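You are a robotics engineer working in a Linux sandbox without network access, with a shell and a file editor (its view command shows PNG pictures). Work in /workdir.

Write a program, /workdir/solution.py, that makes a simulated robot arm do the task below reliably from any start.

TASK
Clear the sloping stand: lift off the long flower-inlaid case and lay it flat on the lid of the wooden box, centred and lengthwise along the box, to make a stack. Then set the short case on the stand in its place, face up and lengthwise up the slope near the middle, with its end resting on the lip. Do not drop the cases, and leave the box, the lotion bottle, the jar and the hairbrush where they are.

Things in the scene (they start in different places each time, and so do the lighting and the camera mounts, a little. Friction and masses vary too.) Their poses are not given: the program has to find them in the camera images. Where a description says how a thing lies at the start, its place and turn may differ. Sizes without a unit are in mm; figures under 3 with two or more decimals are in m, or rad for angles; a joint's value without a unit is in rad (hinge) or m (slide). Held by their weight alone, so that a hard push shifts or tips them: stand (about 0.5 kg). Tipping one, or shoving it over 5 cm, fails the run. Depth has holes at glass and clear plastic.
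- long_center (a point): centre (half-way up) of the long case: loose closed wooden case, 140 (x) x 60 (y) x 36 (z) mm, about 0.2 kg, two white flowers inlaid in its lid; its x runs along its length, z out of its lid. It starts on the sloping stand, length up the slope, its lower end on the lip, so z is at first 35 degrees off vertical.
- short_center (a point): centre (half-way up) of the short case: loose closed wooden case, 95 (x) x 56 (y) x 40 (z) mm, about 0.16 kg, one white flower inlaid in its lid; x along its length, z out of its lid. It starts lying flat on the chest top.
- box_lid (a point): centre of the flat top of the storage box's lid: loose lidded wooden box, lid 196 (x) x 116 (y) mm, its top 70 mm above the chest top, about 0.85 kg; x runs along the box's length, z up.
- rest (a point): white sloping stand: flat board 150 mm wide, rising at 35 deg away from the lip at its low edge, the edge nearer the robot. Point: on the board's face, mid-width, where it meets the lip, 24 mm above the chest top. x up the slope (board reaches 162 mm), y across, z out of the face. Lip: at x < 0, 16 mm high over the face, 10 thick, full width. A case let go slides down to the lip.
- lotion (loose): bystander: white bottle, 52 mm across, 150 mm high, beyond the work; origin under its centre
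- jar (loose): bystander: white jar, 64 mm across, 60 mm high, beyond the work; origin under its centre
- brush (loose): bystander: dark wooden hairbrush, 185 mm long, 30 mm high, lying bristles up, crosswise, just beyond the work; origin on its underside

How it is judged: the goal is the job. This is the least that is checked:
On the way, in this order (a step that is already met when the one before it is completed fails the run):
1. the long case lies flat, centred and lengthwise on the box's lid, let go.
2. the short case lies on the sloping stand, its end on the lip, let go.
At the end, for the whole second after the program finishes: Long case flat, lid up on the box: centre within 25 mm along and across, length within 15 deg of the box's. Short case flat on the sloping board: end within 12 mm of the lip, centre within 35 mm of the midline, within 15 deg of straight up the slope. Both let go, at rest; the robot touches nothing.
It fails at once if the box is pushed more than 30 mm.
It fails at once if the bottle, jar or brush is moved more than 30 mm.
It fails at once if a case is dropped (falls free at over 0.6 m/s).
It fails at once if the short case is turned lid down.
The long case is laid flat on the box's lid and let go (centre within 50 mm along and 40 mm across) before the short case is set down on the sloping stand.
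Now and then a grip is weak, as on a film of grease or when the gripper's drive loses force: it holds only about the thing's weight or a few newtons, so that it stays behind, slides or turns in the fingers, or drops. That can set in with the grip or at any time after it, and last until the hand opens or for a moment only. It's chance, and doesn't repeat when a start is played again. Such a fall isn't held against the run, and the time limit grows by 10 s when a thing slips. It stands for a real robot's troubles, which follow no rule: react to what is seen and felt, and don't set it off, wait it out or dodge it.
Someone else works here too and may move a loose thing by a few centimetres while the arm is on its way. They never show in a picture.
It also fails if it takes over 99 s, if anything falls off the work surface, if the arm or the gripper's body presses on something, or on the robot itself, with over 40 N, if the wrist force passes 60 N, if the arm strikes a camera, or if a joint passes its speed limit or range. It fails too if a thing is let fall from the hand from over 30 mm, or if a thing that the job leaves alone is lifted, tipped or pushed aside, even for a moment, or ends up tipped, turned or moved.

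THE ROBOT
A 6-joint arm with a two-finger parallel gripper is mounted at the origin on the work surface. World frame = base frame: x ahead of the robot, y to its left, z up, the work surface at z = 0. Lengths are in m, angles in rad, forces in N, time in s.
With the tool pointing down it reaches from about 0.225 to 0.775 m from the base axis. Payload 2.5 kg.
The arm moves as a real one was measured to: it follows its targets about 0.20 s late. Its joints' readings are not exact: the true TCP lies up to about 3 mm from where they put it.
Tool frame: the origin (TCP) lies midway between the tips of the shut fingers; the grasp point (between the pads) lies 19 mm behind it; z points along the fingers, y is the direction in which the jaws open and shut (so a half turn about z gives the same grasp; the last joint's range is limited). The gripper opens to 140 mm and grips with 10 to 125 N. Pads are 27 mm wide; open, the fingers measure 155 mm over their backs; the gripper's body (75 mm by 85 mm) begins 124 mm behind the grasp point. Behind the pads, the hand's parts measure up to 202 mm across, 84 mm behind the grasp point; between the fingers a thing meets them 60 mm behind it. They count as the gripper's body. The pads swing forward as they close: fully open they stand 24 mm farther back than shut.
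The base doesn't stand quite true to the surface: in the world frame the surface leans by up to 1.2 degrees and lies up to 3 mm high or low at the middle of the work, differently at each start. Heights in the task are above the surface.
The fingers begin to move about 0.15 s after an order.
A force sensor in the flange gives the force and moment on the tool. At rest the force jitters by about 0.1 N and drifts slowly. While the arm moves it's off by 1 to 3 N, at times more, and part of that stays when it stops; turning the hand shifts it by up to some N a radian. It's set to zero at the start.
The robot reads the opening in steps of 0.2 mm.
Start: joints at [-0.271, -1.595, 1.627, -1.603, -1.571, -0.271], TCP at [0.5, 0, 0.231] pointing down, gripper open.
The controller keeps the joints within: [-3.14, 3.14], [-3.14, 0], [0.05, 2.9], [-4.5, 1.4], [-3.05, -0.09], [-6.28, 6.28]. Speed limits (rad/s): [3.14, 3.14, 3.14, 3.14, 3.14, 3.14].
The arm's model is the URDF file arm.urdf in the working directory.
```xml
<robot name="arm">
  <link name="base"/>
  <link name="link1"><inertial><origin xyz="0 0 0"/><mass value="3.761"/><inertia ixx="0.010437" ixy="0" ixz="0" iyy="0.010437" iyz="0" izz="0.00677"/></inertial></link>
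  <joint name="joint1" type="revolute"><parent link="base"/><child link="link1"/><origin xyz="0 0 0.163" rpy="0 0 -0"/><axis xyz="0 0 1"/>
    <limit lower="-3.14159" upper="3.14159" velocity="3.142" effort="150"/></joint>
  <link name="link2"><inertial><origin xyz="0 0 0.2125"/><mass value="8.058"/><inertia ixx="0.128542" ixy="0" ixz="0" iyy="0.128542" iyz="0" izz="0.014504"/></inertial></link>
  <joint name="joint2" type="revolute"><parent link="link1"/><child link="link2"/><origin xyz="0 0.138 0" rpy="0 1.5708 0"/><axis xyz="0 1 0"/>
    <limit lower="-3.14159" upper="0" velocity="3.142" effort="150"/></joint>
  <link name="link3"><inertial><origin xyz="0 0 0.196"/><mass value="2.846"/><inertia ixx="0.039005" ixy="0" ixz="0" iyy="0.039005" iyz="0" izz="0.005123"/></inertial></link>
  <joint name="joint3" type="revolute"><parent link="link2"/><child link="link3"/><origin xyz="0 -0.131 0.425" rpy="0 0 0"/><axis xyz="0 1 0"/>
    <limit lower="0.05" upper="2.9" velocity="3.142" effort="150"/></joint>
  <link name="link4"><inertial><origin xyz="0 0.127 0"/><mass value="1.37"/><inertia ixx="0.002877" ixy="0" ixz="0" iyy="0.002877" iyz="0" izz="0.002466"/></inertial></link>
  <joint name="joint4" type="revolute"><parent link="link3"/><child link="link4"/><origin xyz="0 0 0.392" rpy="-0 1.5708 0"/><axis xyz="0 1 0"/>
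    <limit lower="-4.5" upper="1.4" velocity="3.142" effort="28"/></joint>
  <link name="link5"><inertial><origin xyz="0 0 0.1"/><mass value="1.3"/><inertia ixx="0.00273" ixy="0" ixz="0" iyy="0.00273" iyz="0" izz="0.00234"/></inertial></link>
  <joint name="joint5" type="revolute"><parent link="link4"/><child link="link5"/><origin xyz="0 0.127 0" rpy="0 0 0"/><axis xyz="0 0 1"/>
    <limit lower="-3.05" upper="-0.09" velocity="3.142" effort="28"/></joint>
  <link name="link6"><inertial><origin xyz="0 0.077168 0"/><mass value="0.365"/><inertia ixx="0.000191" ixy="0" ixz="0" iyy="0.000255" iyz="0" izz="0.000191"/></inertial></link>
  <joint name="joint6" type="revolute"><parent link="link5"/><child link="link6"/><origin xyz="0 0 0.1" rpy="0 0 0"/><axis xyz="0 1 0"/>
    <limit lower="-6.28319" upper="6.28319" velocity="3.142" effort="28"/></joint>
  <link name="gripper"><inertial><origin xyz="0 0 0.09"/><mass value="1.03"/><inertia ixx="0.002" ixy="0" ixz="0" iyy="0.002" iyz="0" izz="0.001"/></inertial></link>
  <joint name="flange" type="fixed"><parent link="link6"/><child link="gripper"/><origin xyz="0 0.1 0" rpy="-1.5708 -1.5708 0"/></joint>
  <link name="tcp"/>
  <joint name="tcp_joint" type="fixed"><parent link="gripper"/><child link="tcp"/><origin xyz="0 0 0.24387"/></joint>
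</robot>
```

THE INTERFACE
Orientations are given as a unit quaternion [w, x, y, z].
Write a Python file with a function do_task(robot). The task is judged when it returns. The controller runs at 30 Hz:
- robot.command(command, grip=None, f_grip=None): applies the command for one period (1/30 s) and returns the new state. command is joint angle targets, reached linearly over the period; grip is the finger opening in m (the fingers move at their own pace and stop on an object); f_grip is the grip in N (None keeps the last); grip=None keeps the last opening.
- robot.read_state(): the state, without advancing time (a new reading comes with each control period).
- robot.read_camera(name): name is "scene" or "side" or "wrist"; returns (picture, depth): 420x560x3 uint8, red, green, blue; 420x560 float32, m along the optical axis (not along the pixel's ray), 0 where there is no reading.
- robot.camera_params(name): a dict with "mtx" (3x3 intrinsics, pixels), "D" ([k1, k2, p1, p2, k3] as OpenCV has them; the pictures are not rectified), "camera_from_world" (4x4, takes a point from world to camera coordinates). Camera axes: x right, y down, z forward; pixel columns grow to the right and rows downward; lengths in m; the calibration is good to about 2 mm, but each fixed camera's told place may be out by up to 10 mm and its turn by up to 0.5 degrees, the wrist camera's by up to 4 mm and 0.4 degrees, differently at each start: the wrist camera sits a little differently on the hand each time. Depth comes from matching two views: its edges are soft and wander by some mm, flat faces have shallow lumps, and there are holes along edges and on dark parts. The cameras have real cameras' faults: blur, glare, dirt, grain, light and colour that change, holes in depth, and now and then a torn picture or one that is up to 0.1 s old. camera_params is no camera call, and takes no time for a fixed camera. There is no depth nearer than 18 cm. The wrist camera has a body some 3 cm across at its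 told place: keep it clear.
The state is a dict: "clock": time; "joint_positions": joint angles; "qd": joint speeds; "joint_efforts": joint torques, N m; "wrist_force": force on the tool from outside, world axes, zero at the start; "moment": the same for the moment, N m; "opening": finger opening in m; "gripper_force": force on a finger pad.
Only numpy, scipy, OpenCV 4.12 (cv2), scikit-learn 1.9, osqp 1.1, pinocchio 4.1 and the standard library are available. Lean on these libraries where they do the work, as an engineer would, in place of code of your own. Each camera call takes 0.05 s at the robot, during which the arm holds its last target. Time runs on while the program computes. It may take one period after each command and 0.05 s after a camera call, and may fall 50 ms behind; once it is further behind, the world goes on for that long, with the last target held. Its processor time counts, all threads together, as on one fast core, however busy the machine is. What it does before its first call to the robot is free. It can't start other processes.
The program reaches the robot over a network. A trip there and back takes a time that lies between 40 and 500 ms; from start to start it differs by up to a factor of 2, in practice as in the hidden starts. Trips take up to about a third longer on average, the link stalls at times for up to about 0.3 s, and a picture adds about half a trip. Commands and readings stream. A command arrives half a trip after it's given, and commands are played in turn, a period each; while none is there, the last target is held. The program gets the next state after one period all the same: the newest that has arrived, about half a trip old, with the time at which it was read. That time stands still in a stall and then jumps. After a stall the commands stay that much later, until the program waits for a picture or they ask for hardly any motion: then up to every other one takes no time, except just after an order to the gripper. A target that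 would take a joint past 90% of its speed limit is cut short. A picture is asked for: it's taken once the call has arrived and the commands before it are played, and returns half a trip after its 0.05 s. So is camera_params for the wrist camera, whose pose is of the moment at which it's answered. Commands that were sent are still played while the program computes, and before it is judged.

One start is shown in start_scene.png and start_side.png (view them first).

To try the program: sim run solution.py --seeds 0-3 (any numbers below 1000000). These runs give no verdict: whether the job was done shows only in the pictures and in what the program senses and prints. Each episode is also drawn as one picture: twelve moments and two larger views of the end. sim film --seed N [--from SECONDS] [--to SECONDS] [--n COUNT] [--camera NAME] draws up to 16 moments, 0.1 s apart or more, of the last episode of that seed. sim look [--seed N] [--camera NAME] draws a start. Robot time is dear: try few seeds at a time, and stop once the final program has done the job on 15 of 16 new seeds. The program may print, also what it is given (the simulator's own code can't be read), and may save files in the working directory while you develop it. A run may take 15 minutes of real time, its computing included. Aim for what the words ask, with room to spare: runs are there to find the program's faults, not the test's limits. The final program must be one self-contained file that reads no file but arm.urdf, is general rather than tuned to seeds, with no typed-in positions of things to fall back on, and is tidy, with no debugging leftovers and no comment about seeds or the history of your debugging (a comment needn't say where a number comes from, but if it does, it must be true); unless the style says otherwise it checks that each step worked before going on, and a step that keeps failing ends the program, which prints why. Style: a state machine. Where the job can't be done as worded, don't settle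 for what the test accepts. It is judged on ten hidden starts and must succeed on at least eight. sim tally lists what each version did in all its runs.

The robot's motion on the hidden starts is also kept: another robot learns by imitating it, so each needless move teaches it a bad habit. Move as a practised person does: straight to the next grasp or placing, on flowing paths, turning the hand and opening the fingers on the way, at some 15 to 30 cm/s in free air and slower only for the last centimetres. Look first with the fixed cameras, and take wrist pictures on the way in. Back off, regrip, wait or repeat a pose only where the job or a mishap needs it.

View /workdir/start_scene.png

View /workdir/start_side.png

```bash
cd /workdir; ls -la; sim --help; sim run --help; sim look --help; sim film --help; nproc; python3 -c "import matplotlib; print(matplotlib.__version__)"
```

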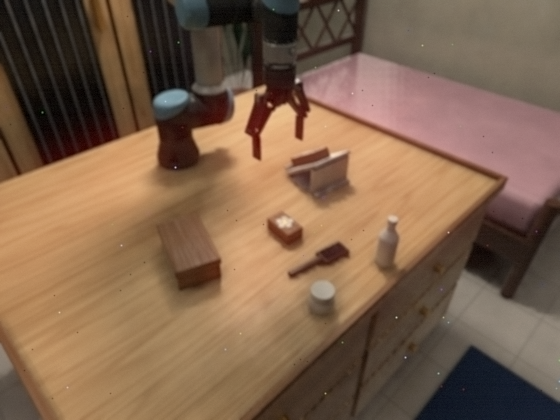

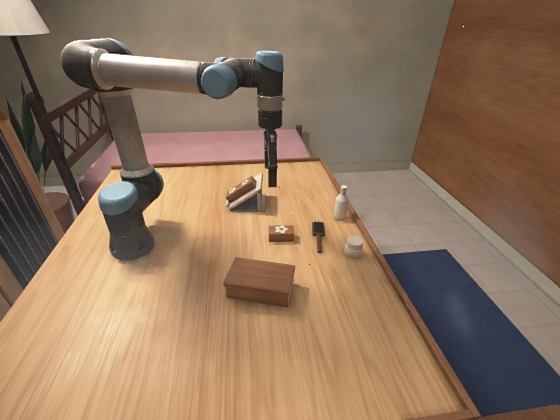

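```text
total 568
drwxr-xr-x  3 agent agent   4096 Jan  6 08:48 .
drwxr-xr-x 23 root  root    4096 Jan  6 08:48 ..
-rw-r--r--  1 agent agent   2854 Jan  1  1970 arm.urdf
drwxr-xr-x  2 agent agent   4096 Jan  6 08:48 pics
-rw-r--r--  1 agent agent 289793 Jan  1  1970 start_scene.png
-rw-r--r--  1 agent agent 273486 Jan  1  1970 start_side.png
usage: sim [-h] {run,look,film,tally} ...

positional arguments:
  {run,look,film,tally}

options:
  -h, --help            show this help message and exit
usage: sim run [-h] [--seeds SEEDS] [--film] program

positional arguments:
  program

options:
  -h, --help     show this help message and exit
  --seeds SEEDS
  --film
usage: sim look [-h] [--seed SEED] [--camera CAMERA]

options:
  -h, --help       show this help message and exit
  --seed SEED
  --camera CAMERA
usage: sim film [-h] [--seed SEED] [--from START] [--to STOP] [--n N]
                [--camera CAMERA]

options:
  -h, --help       show this help message and exit
  --seed SEED
  --from START
  --to STOP
  --n N
  --camera CAMERA
4
Traceback (most recent call last):
  File "<string>", line 1, in <module>
    import matplotlib; print(matplotlib.__version__)
    ^^^^^^^^^^^^^^^^^
ModuleNotFoundError: No module named 'matplotlib'
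```

```bash
cd /workdir; mkdir -p data; cat > cap.py <<'E'
import numpy as np, pickle, time, os
def do_task(robot):
    d={}
    s=robot.read_state(); print(s)
    for n in ("scene","side","wrist"):
        d[n]=[]
        for k in range(2):
            d[n].append(robot.read_camera(n))
            print(n,robot.read_state()['clock'])
        d[n+'_p']=robot.camera_params(n)
    d['s']=s
    k=len(os.listdir('data'))
    print(k, {n:d[n+'_p'] for n in ("scene","side","wrist")})
    pickle.dump(d,open('data/c%d_%d.pkl'%(k,int(1e6*d['side_p']['camera_from_world'][0][3])%100000),'wb'))
E
time sim run cap.py --seeds 0-3; ls data pics; sim look --seed 1 --camera wrist; sim tally
```

```text
seed 0: ran (3.46 s)
  peaks (forces smoothed over 0.04 s; joint_speed as a share of its limit): {'wrist_N': 0.03, 'joint_speed': 0.0}
  printed:
    {'clock': 0.0, 'joint_positions': array([-0.27132 , -1.594512,  1.627236, -1.603488, -1.5708  , -0.271356]), 'qd': array([ 0.00046829, -0.00013863, -0.00051308, -0.00017686, -0.00027669,
           -0.00018084]), 'joint_efforts': array([-2.89608213e-01, -2.25969891e+01, -2.37152986e+01, -2.65663578e+00,
           -1.65907421e-02,  4.33520969e-03]), 'wrist_force': array([0., 0., 0.]), 'moment': array([-4.59878132e-05, -6.47063224e-04,  3.91415273e-04]), 'gripper_force': 0.0, 'opening': 0.14007999999999998}
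    scene 0.2167
    scene 0.5667
    side 0.875
    side 1.2167
    wrist 1.5417
    wrist 1.8583
    2 {'scene': {'mtx': array([[424.08333333,   0.        , 284.05      ],
           [  0.        , 424.08333333, 209.73333333],
           [  0.        ,   0.        ,   1.        ]]), 'D': array([0.0188, 0.    , 0.    , 0.    , 0.    ]), 'camera_from_world': array([[ 0.70130125,  0.71279345,  0.01010245, -0.38259967],
           [ 0.46318048, -0.44484862, -0.76653346, -0.1952227 ],
           [-0.54188597,  0.54225013, -0.6421249 ,  1.5281989 ],
           [ 0.        ,  0.        ,  0.        ,  1.        ]])}, 'side': {'mtx': array([[306.52416667,   0.        , 284.52833333],
           [  0.        , 306.52416667, 218.31416667],
           [  0.        ,   0.        ,   1.        ]]), 'D': array([0., 0., 0., 0., 0.]), 'camera_from_world': array([[ 0.98885783, -0.1488457 ,  0.00226686, -0.55806609],
           [-0.07784022, -0.52999244, -0.84442223,  0.09914115],
           [ 0.12689004,  0.83483709, -0.53567336,  1.12334725],
           [ 0.        ,  0.        ,  0.        ,  1.        ]])}, 'wrist': {'mtx': array([[341.915  ,   0.     , 277.7675 ],
           [  0.     , 341.46   , 210.31375],
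           [  0.     ,   0.     ,   1.     ]]), 'D': array([-0.05217,  0.05894,  0.00016,  0.00083, -0.01939]), 'camera_from_world': array([[-2.24476326e-04, -9.99999956e-01, -1.95544137e-04,
             2.00537545e-02],
           [-9.78765390e-01,  1.79626324e-04,  2.04983606e-01,
             4.62661920e-01],
           [-2.04983562e-01,  2.37405801e-04, -9.78765387e-01,
             5.62495819e-01],
           [ 0.00000000e+00,  0.00000000e+00,  0.00000000e+00,
             1.00000000e+00]])}}
seed 1: ran (3.77 s)
  peaks (forces smoothed over 0.04 s; joint_speed as a share of its limit): {'wrist_N': 0.05, 'joint_speed': 0.0}
  printed:
    {'clock': 0.0, 'joint_positions': array([-0.271296, -1.594488,  1.6272  , -1.603512, -1.570788, -0.271284]), 'qd': array([-3.43593502e-05,  1.16257026e-04, -1.05673294e-03, -4.39323553e-05,
            5.13590376e-04,  6.44459467e-04]), 'joint_efforts': array([-1.23744473e-01, -2.20781472e+01, -2.37413904e+01, -2.67853162e+00,
            2.61959324e-02,  1.01649644e-02]), 'wrist_force': array([0., 0., 0.]), 'moment': array([0.00749983, 0.0049996 , 0.00282602]), 'gripper_force': 0.0, 'opening': 0.14007999999999998}
    scene 0.25
    scene 0.5833
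    side 0.9833
    side 1.3583
    wrist 1.7583
    wrist 2.125
    3 {'scene': {'mtx': array([[424.08333333,   0.        , 284.05      ],
           [  0.        , 424.08333333, 209.73333333],
           [  0.        ,   0.        ,   1.        ]]), 'D': array([0.0188, 0.    , 0.    , 0.    , 0.    ]), 'camera_from_world': array([[ 0.71175032,  0.70242412, -0.00344047, -0.39581195],
           [ 0.43048092, -0.4400564 , -0.78805872, -0.18484479],
           [-0.55506545,  0.55941999, -0.61559046,  1.51857039],
           [ 0.        ,  0.        ,  0.        ,  1.        ]])}, 'side': {'mtx': array([[306.52416667,   0.        , 284.52833333],
           [  0.        , 306.52416667, 218.31416667],
           [  0.        ,   0.        ,   1.        ]]), 'D': array([0., 0., 0., 0., 0.]), 'camera_from_world': array([[ 0.98468962, -0.16940219, -0.0411006 , -0.55264384],
           [-0.1286649 , -0.54724022, -0.8270269 ,  0.1268133 ],
           [ 0.11760826,  0.819653  , -0.56065787,  1.12451904],
           [ 0.        ,  0.        ,  0.        ,  1.        ]])}, 'wrist': {'mtx': array([[341.915  ,   0.     , 277.7675 ],
           [  0.     , 341.46   , 210.31375],
           [  0.     ,   0.     ,   1.     ]]), 'D': array([-0.05217,  0.05894,  0.00016,  0.00083, -0.01939]), 'camera_from_world': array([[-2.24393569e-04, -9.99999956e-01, -1.95546915e-04,
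             2.00510728e-02],
           [-9.78765347e-01,  1.79544705e-04,  2.04983813e-01,
             4.62661371e-01],
           [-2.04983769e-01,  2.37391594e-04, -9.78765344e-01,
             5.62496482e-01],
           [ 0.00000000e+00,  0.00000000e+00,  0.00000000e+00,
             1.00000000e+00]])}}
seed 2: ran (2.8 s)
  peaks (forces smoothed over 0.04 s; joint_speed as a share of its limit): {'wrist_N': 0.02, 'joint_speed': 0.0}
  printed:
    {'clock': 0.0, 'joint_positions': array([-0.27126 , -1.594488,  1.627224, -1.6035  , -1.570824, -0.271272]), 'qd': array([-0.00018825, -0.0003003 ,  0.00076354, -0.00034203,  0.00033067,
           -0.00020346]), 'joint_efforts': array([-3.25670460e-01, -2.27492650e+01, -2.37063396e+01, -2.65101529e+00,
           -2.28482984e-02, -7.80829530e-03]), 'wrist_force': array([0., 0., 0.]), 'moment': array([-0.00011513,  0.00108956,  0.00082163]), 'gripper_force': 0.0, 'opening': 0.14007999999999998}
    scene 0.1667
    scene 0.375
    side 0.6167
    side 0.8417
    wrist 1.0917
    wrist 1.3167
    1 {'scene': {'mtx': array([[424.08333333,   0.        , 284.05      ],
           [  0.        , 424.08333333, 209.73333333],
           [  0.        ,   0.        ,   1.        ]]), 'D': array([0.0188, 0.    , 0.    , 0.    , 0.    ]), 'camera_from_world': array([[ 0.69803095,  0.71605672, -0.00394468, -0.38059846],
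           [ 0.45850214, -0.45117782, -0.76564637, -0.21372447],
           [-0.55002598,  0.53263622, -0.64324963,  1.523619  ],
           [ 0.        ,  0.        ,  0.        ,  1.        ]])}, 'side': {'mtx': array([[306.52416667,   0.        , 284.52833333],
           [  0.        , 306.52416667, 218.31416667],
           [  0.        ,   0.        ,   1.        ]]), 'D': array([0., 0., 0., 0., 0.]), 'camera_from_world': array([[ 0.98633963, -0.16407878,  0.01457039, -0.57207937],
           [-0.08047829, -0.55717822, -0.82648393,  0.09691108],
           [ 0.14372678,  0.81402125, -0.56277173,  1.11853176],
           [ 0.        ,  0.        ,  0.        ,  1.        ]])}, 'wrist': {'mtx': array([[341.915  ,   0.     , 277.7675 ],
           [  0.     , 341.46   , 210.31375],
           [  0.     ,   0.     ,   1.     ]]), 'D': array([-0.05217,  0.05894,  0.00016,  0.00083, -0.01939]), 'camera_from_world': array([[-2.24415255e-04, -9.99999956e-01, -1.95582962e-04,
             2.00474092e-02],
           [-9.78765369e-01,  1.79558567e-04,  2.04983707e-01,
             4.62661436e-01],
           [-2.04983663e-01,  2.37431301e-04, -9.78765366e-01,
             5.62497685e-01],
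           [ 0.00000000e+00,  0.00000000e+00,  0.00000000e+00,
             1.00000000e+00]])}}
seed 3: ran (3.63 s)
  peaks (forces smoothed over 0.04 s; joint_speed as a share of its limit): {'wrist_N': 0.04, 'joint_speed': 0.0}
  printed:
    {'clock': 0.0, 'joint_positions': array([-0.271284, -1.594488,  1.6272  , -1.6035  , -1.570764, -0.271296]), 'qd': array([-3.10018493e-04,  3.47680466e-04,  6.56548531e-05,  3.22223839e-04,
            2.21505991e-04, -6.25236926e-04]), 'joint_efforts': array([ 4.04860075e-02, -2.35327237e+01, -2.36592860e+01, -2.60440721e+00,
           -1.10144245e-02, -1.55384310e-03]), 'wrist_force': array([0., 0., 0.]), 'moment': array([-0.0059042 ,  0.00092476,  0.00450092]), 'gripper_force': 0.0, 'opening': 0.14007999999999998}
    scene 0.2583
    scene 0.625
    side 0.9667
    side 1.3167
    wrist 1.675
    wrist 2.0333
    0 {'scene': {'mtx': array([[424.08333333,   0.        , 284.05      ],
           [  0.        , 424.08333333, 209.73333333],
           [  0.        ,   0.        ,   1.        ]]), 'D': array([0.0188, 0.    , 0.    , 0.    , 0.    ]), 'camera_from_world': array([[ 0.69648611,  0.71745745,  0.01272414, -0.37688079],
           [ 0.47856506, -0.45121773, -0.75324501, -0.23380778],
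           [-0.53467989,  0.53071402, -0.65761695,  1.52298409],
           [ 0.        ,  0.        ,  0.        ,  1.        ]])}, 'side': {'mtx': array([[306.52416667,   0.        , 284.52833333],
           [  0.        , 306.52416667, 218.31416667],
           [  0.        ,   0.        ,   1.        ]]), 'D': array([0., 0., 0., 0., 0.]), 'camera_from_world': array([[ 0.98646615, -0.1613182 ,  0.02934224, -0.5486185 ],
           [-0.06389848, -0.54303381, -0.8372761 ,  0.09027295],
           [ 0.1510017 ,  0.82406961, -0.54599246,  1.08903523],
           [ 0.        ,  0.        ,  0.        ,  1.        ]])}, 'wrist': {'mtx': array([[341.915  ,   0.     , 277.7675 ],
           [  0.     , 341.46   , 210.31375],
           [  0.     ,   0.     ,   1.     ]]), 'D': array([-0.05217,  0.05894,  0.00016,  0.00083, -0.01939]), 'camera_from_world': array([[-2.24300682e-04, -9.99999956e-01, -1.95516641e-04,
             2.00518345e-02],
           [-9.78765397e-01,  1.79460055e-04,  2.04983571e-01,
             4.62661138e-01],
           [-2.04983527e-01,  2.37342878e-04, -9.78765394e-01,
             5.62496084e-01],
           [ 0.00000000e+00,  0.00000000e+00,  0.00000000e+00,
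             1.00000000e+00]])}}
4 run
data:
c0_51382.pkl
c1_27921.pkl
c2_41934.pkl
c3_47357.pkl

pics:
picture: /workdir/pics/look_1.png
version 1, cap.py: 4 runs, on seeds 0-3; peak wrist force 0 N, highest fall 0 mm, largest shift of a thing to be left alone 0 mm
The program as it stands hasn't run.

real	0m6.559s
user	0m0.031s
sys	0m0.004s
```

```bash
cd /workdir; cat > v.py <<'E'
import numpy as np, pickle, glob, cv2
def cloud(d,p):
    h,w=d.shape
    uv=np.stack(np.meshgrid(np.arange(w),np.arange(h)),-1).reshape(-1,1,2).astype(np.float64)
    r=cv2.undistortPoints(uv,p['mtx'],p['D']).reshape(h,w,2)
    P=np.dstack([r*d[...,None],d]); T=np.linalg.inv(p['camera_from_world'])
    return P@T[:3,:3].T+T[:3,3]
if __name__=='__main__':
  for i,f in enumerate(sorted(glob.glob('data/c*.pkl'))):
    d=pickle.load(open(f,'rb')); rows=[]
    for n in ('scene','side','wrist'):
        im,de=d[n][0]; P=cloud(de,d[n+'_p'])
        z=cv2.applyColorMap(np.clip((P[...,2]+.02)/.16*255,0,255).astype(np.uint8),cv2.COLORMAP_TURBO); z[de==0]=0
        rows.append(np.vstack([im[...,::-1],z]))
    cv2.imwrite(f'pics/c{i}.png',np.hstack(rows))
E
python3 v.py; for s in 4 5 6 7 8 9 10 11; do sim look --seed $s --camera side; done; python3 -c "
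import cv2,numpy as np
a=[cv2.imread(f'pics/look_{s}.png') for s in range(4,12)];print(a[0].shape)
cv2.imwrite('pics/m.png',np.vstack([np.hstack(a[:4]),np.hstack(a[4:])]))"
```

View /workdir/pics/c0.png

View /workdir/pics/m.png

```text
picture: /workdir/pics/look_2.png
picture: /workdir/pics/look_3.png
picture: /workdir/pics/look_4.png
picture: /workdir/pics/look_5.png
picture: /workdir/pics/look_6.png
picture: /workdir/pics/look_7.png
picture: /workdir/pics/look_8.png
picture: /workdir/pics/look_9.png
(420, 560, 3)
[ WARN:0@0.041] global loadsave.cpp:275 findDecoder imread_('pics/look_10.png'): can't open/read file: check file path/integrity
[ WARN:0@0.041] global loadsave.cpp:275 findDecoder imread_('pics/look_11.png'): can't open/read file: check file path/integrity
Traceback (most recent call last):
  File "<string>", line 4, in <module>
    cv2.imwrite('pics/m.png',np.vstack([np.hstack(a[:4]),np.hstack(a[4:])]))
                                                         ~~~~~~~~~^^^^^^^
ValueError: all the input arrays must have same number of dimensions, but the array at index 0 has 3 dimension(s) and the array at index 2 has 1 dimension(s)
```

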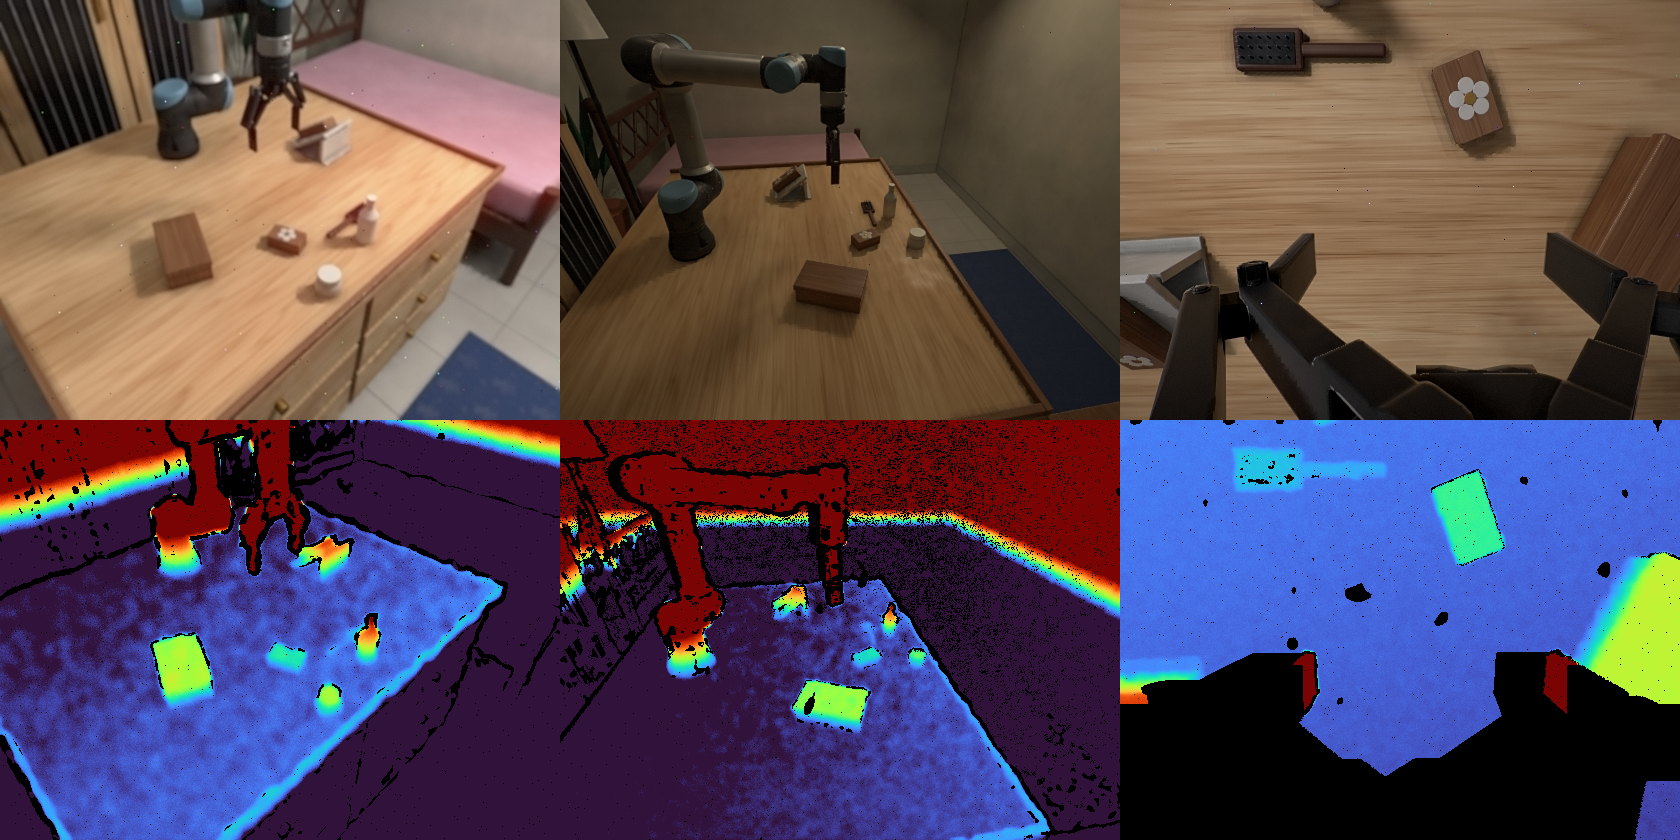

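```text
The path /workdir/pics/m.png does not exist. Please provide a valid path.
```

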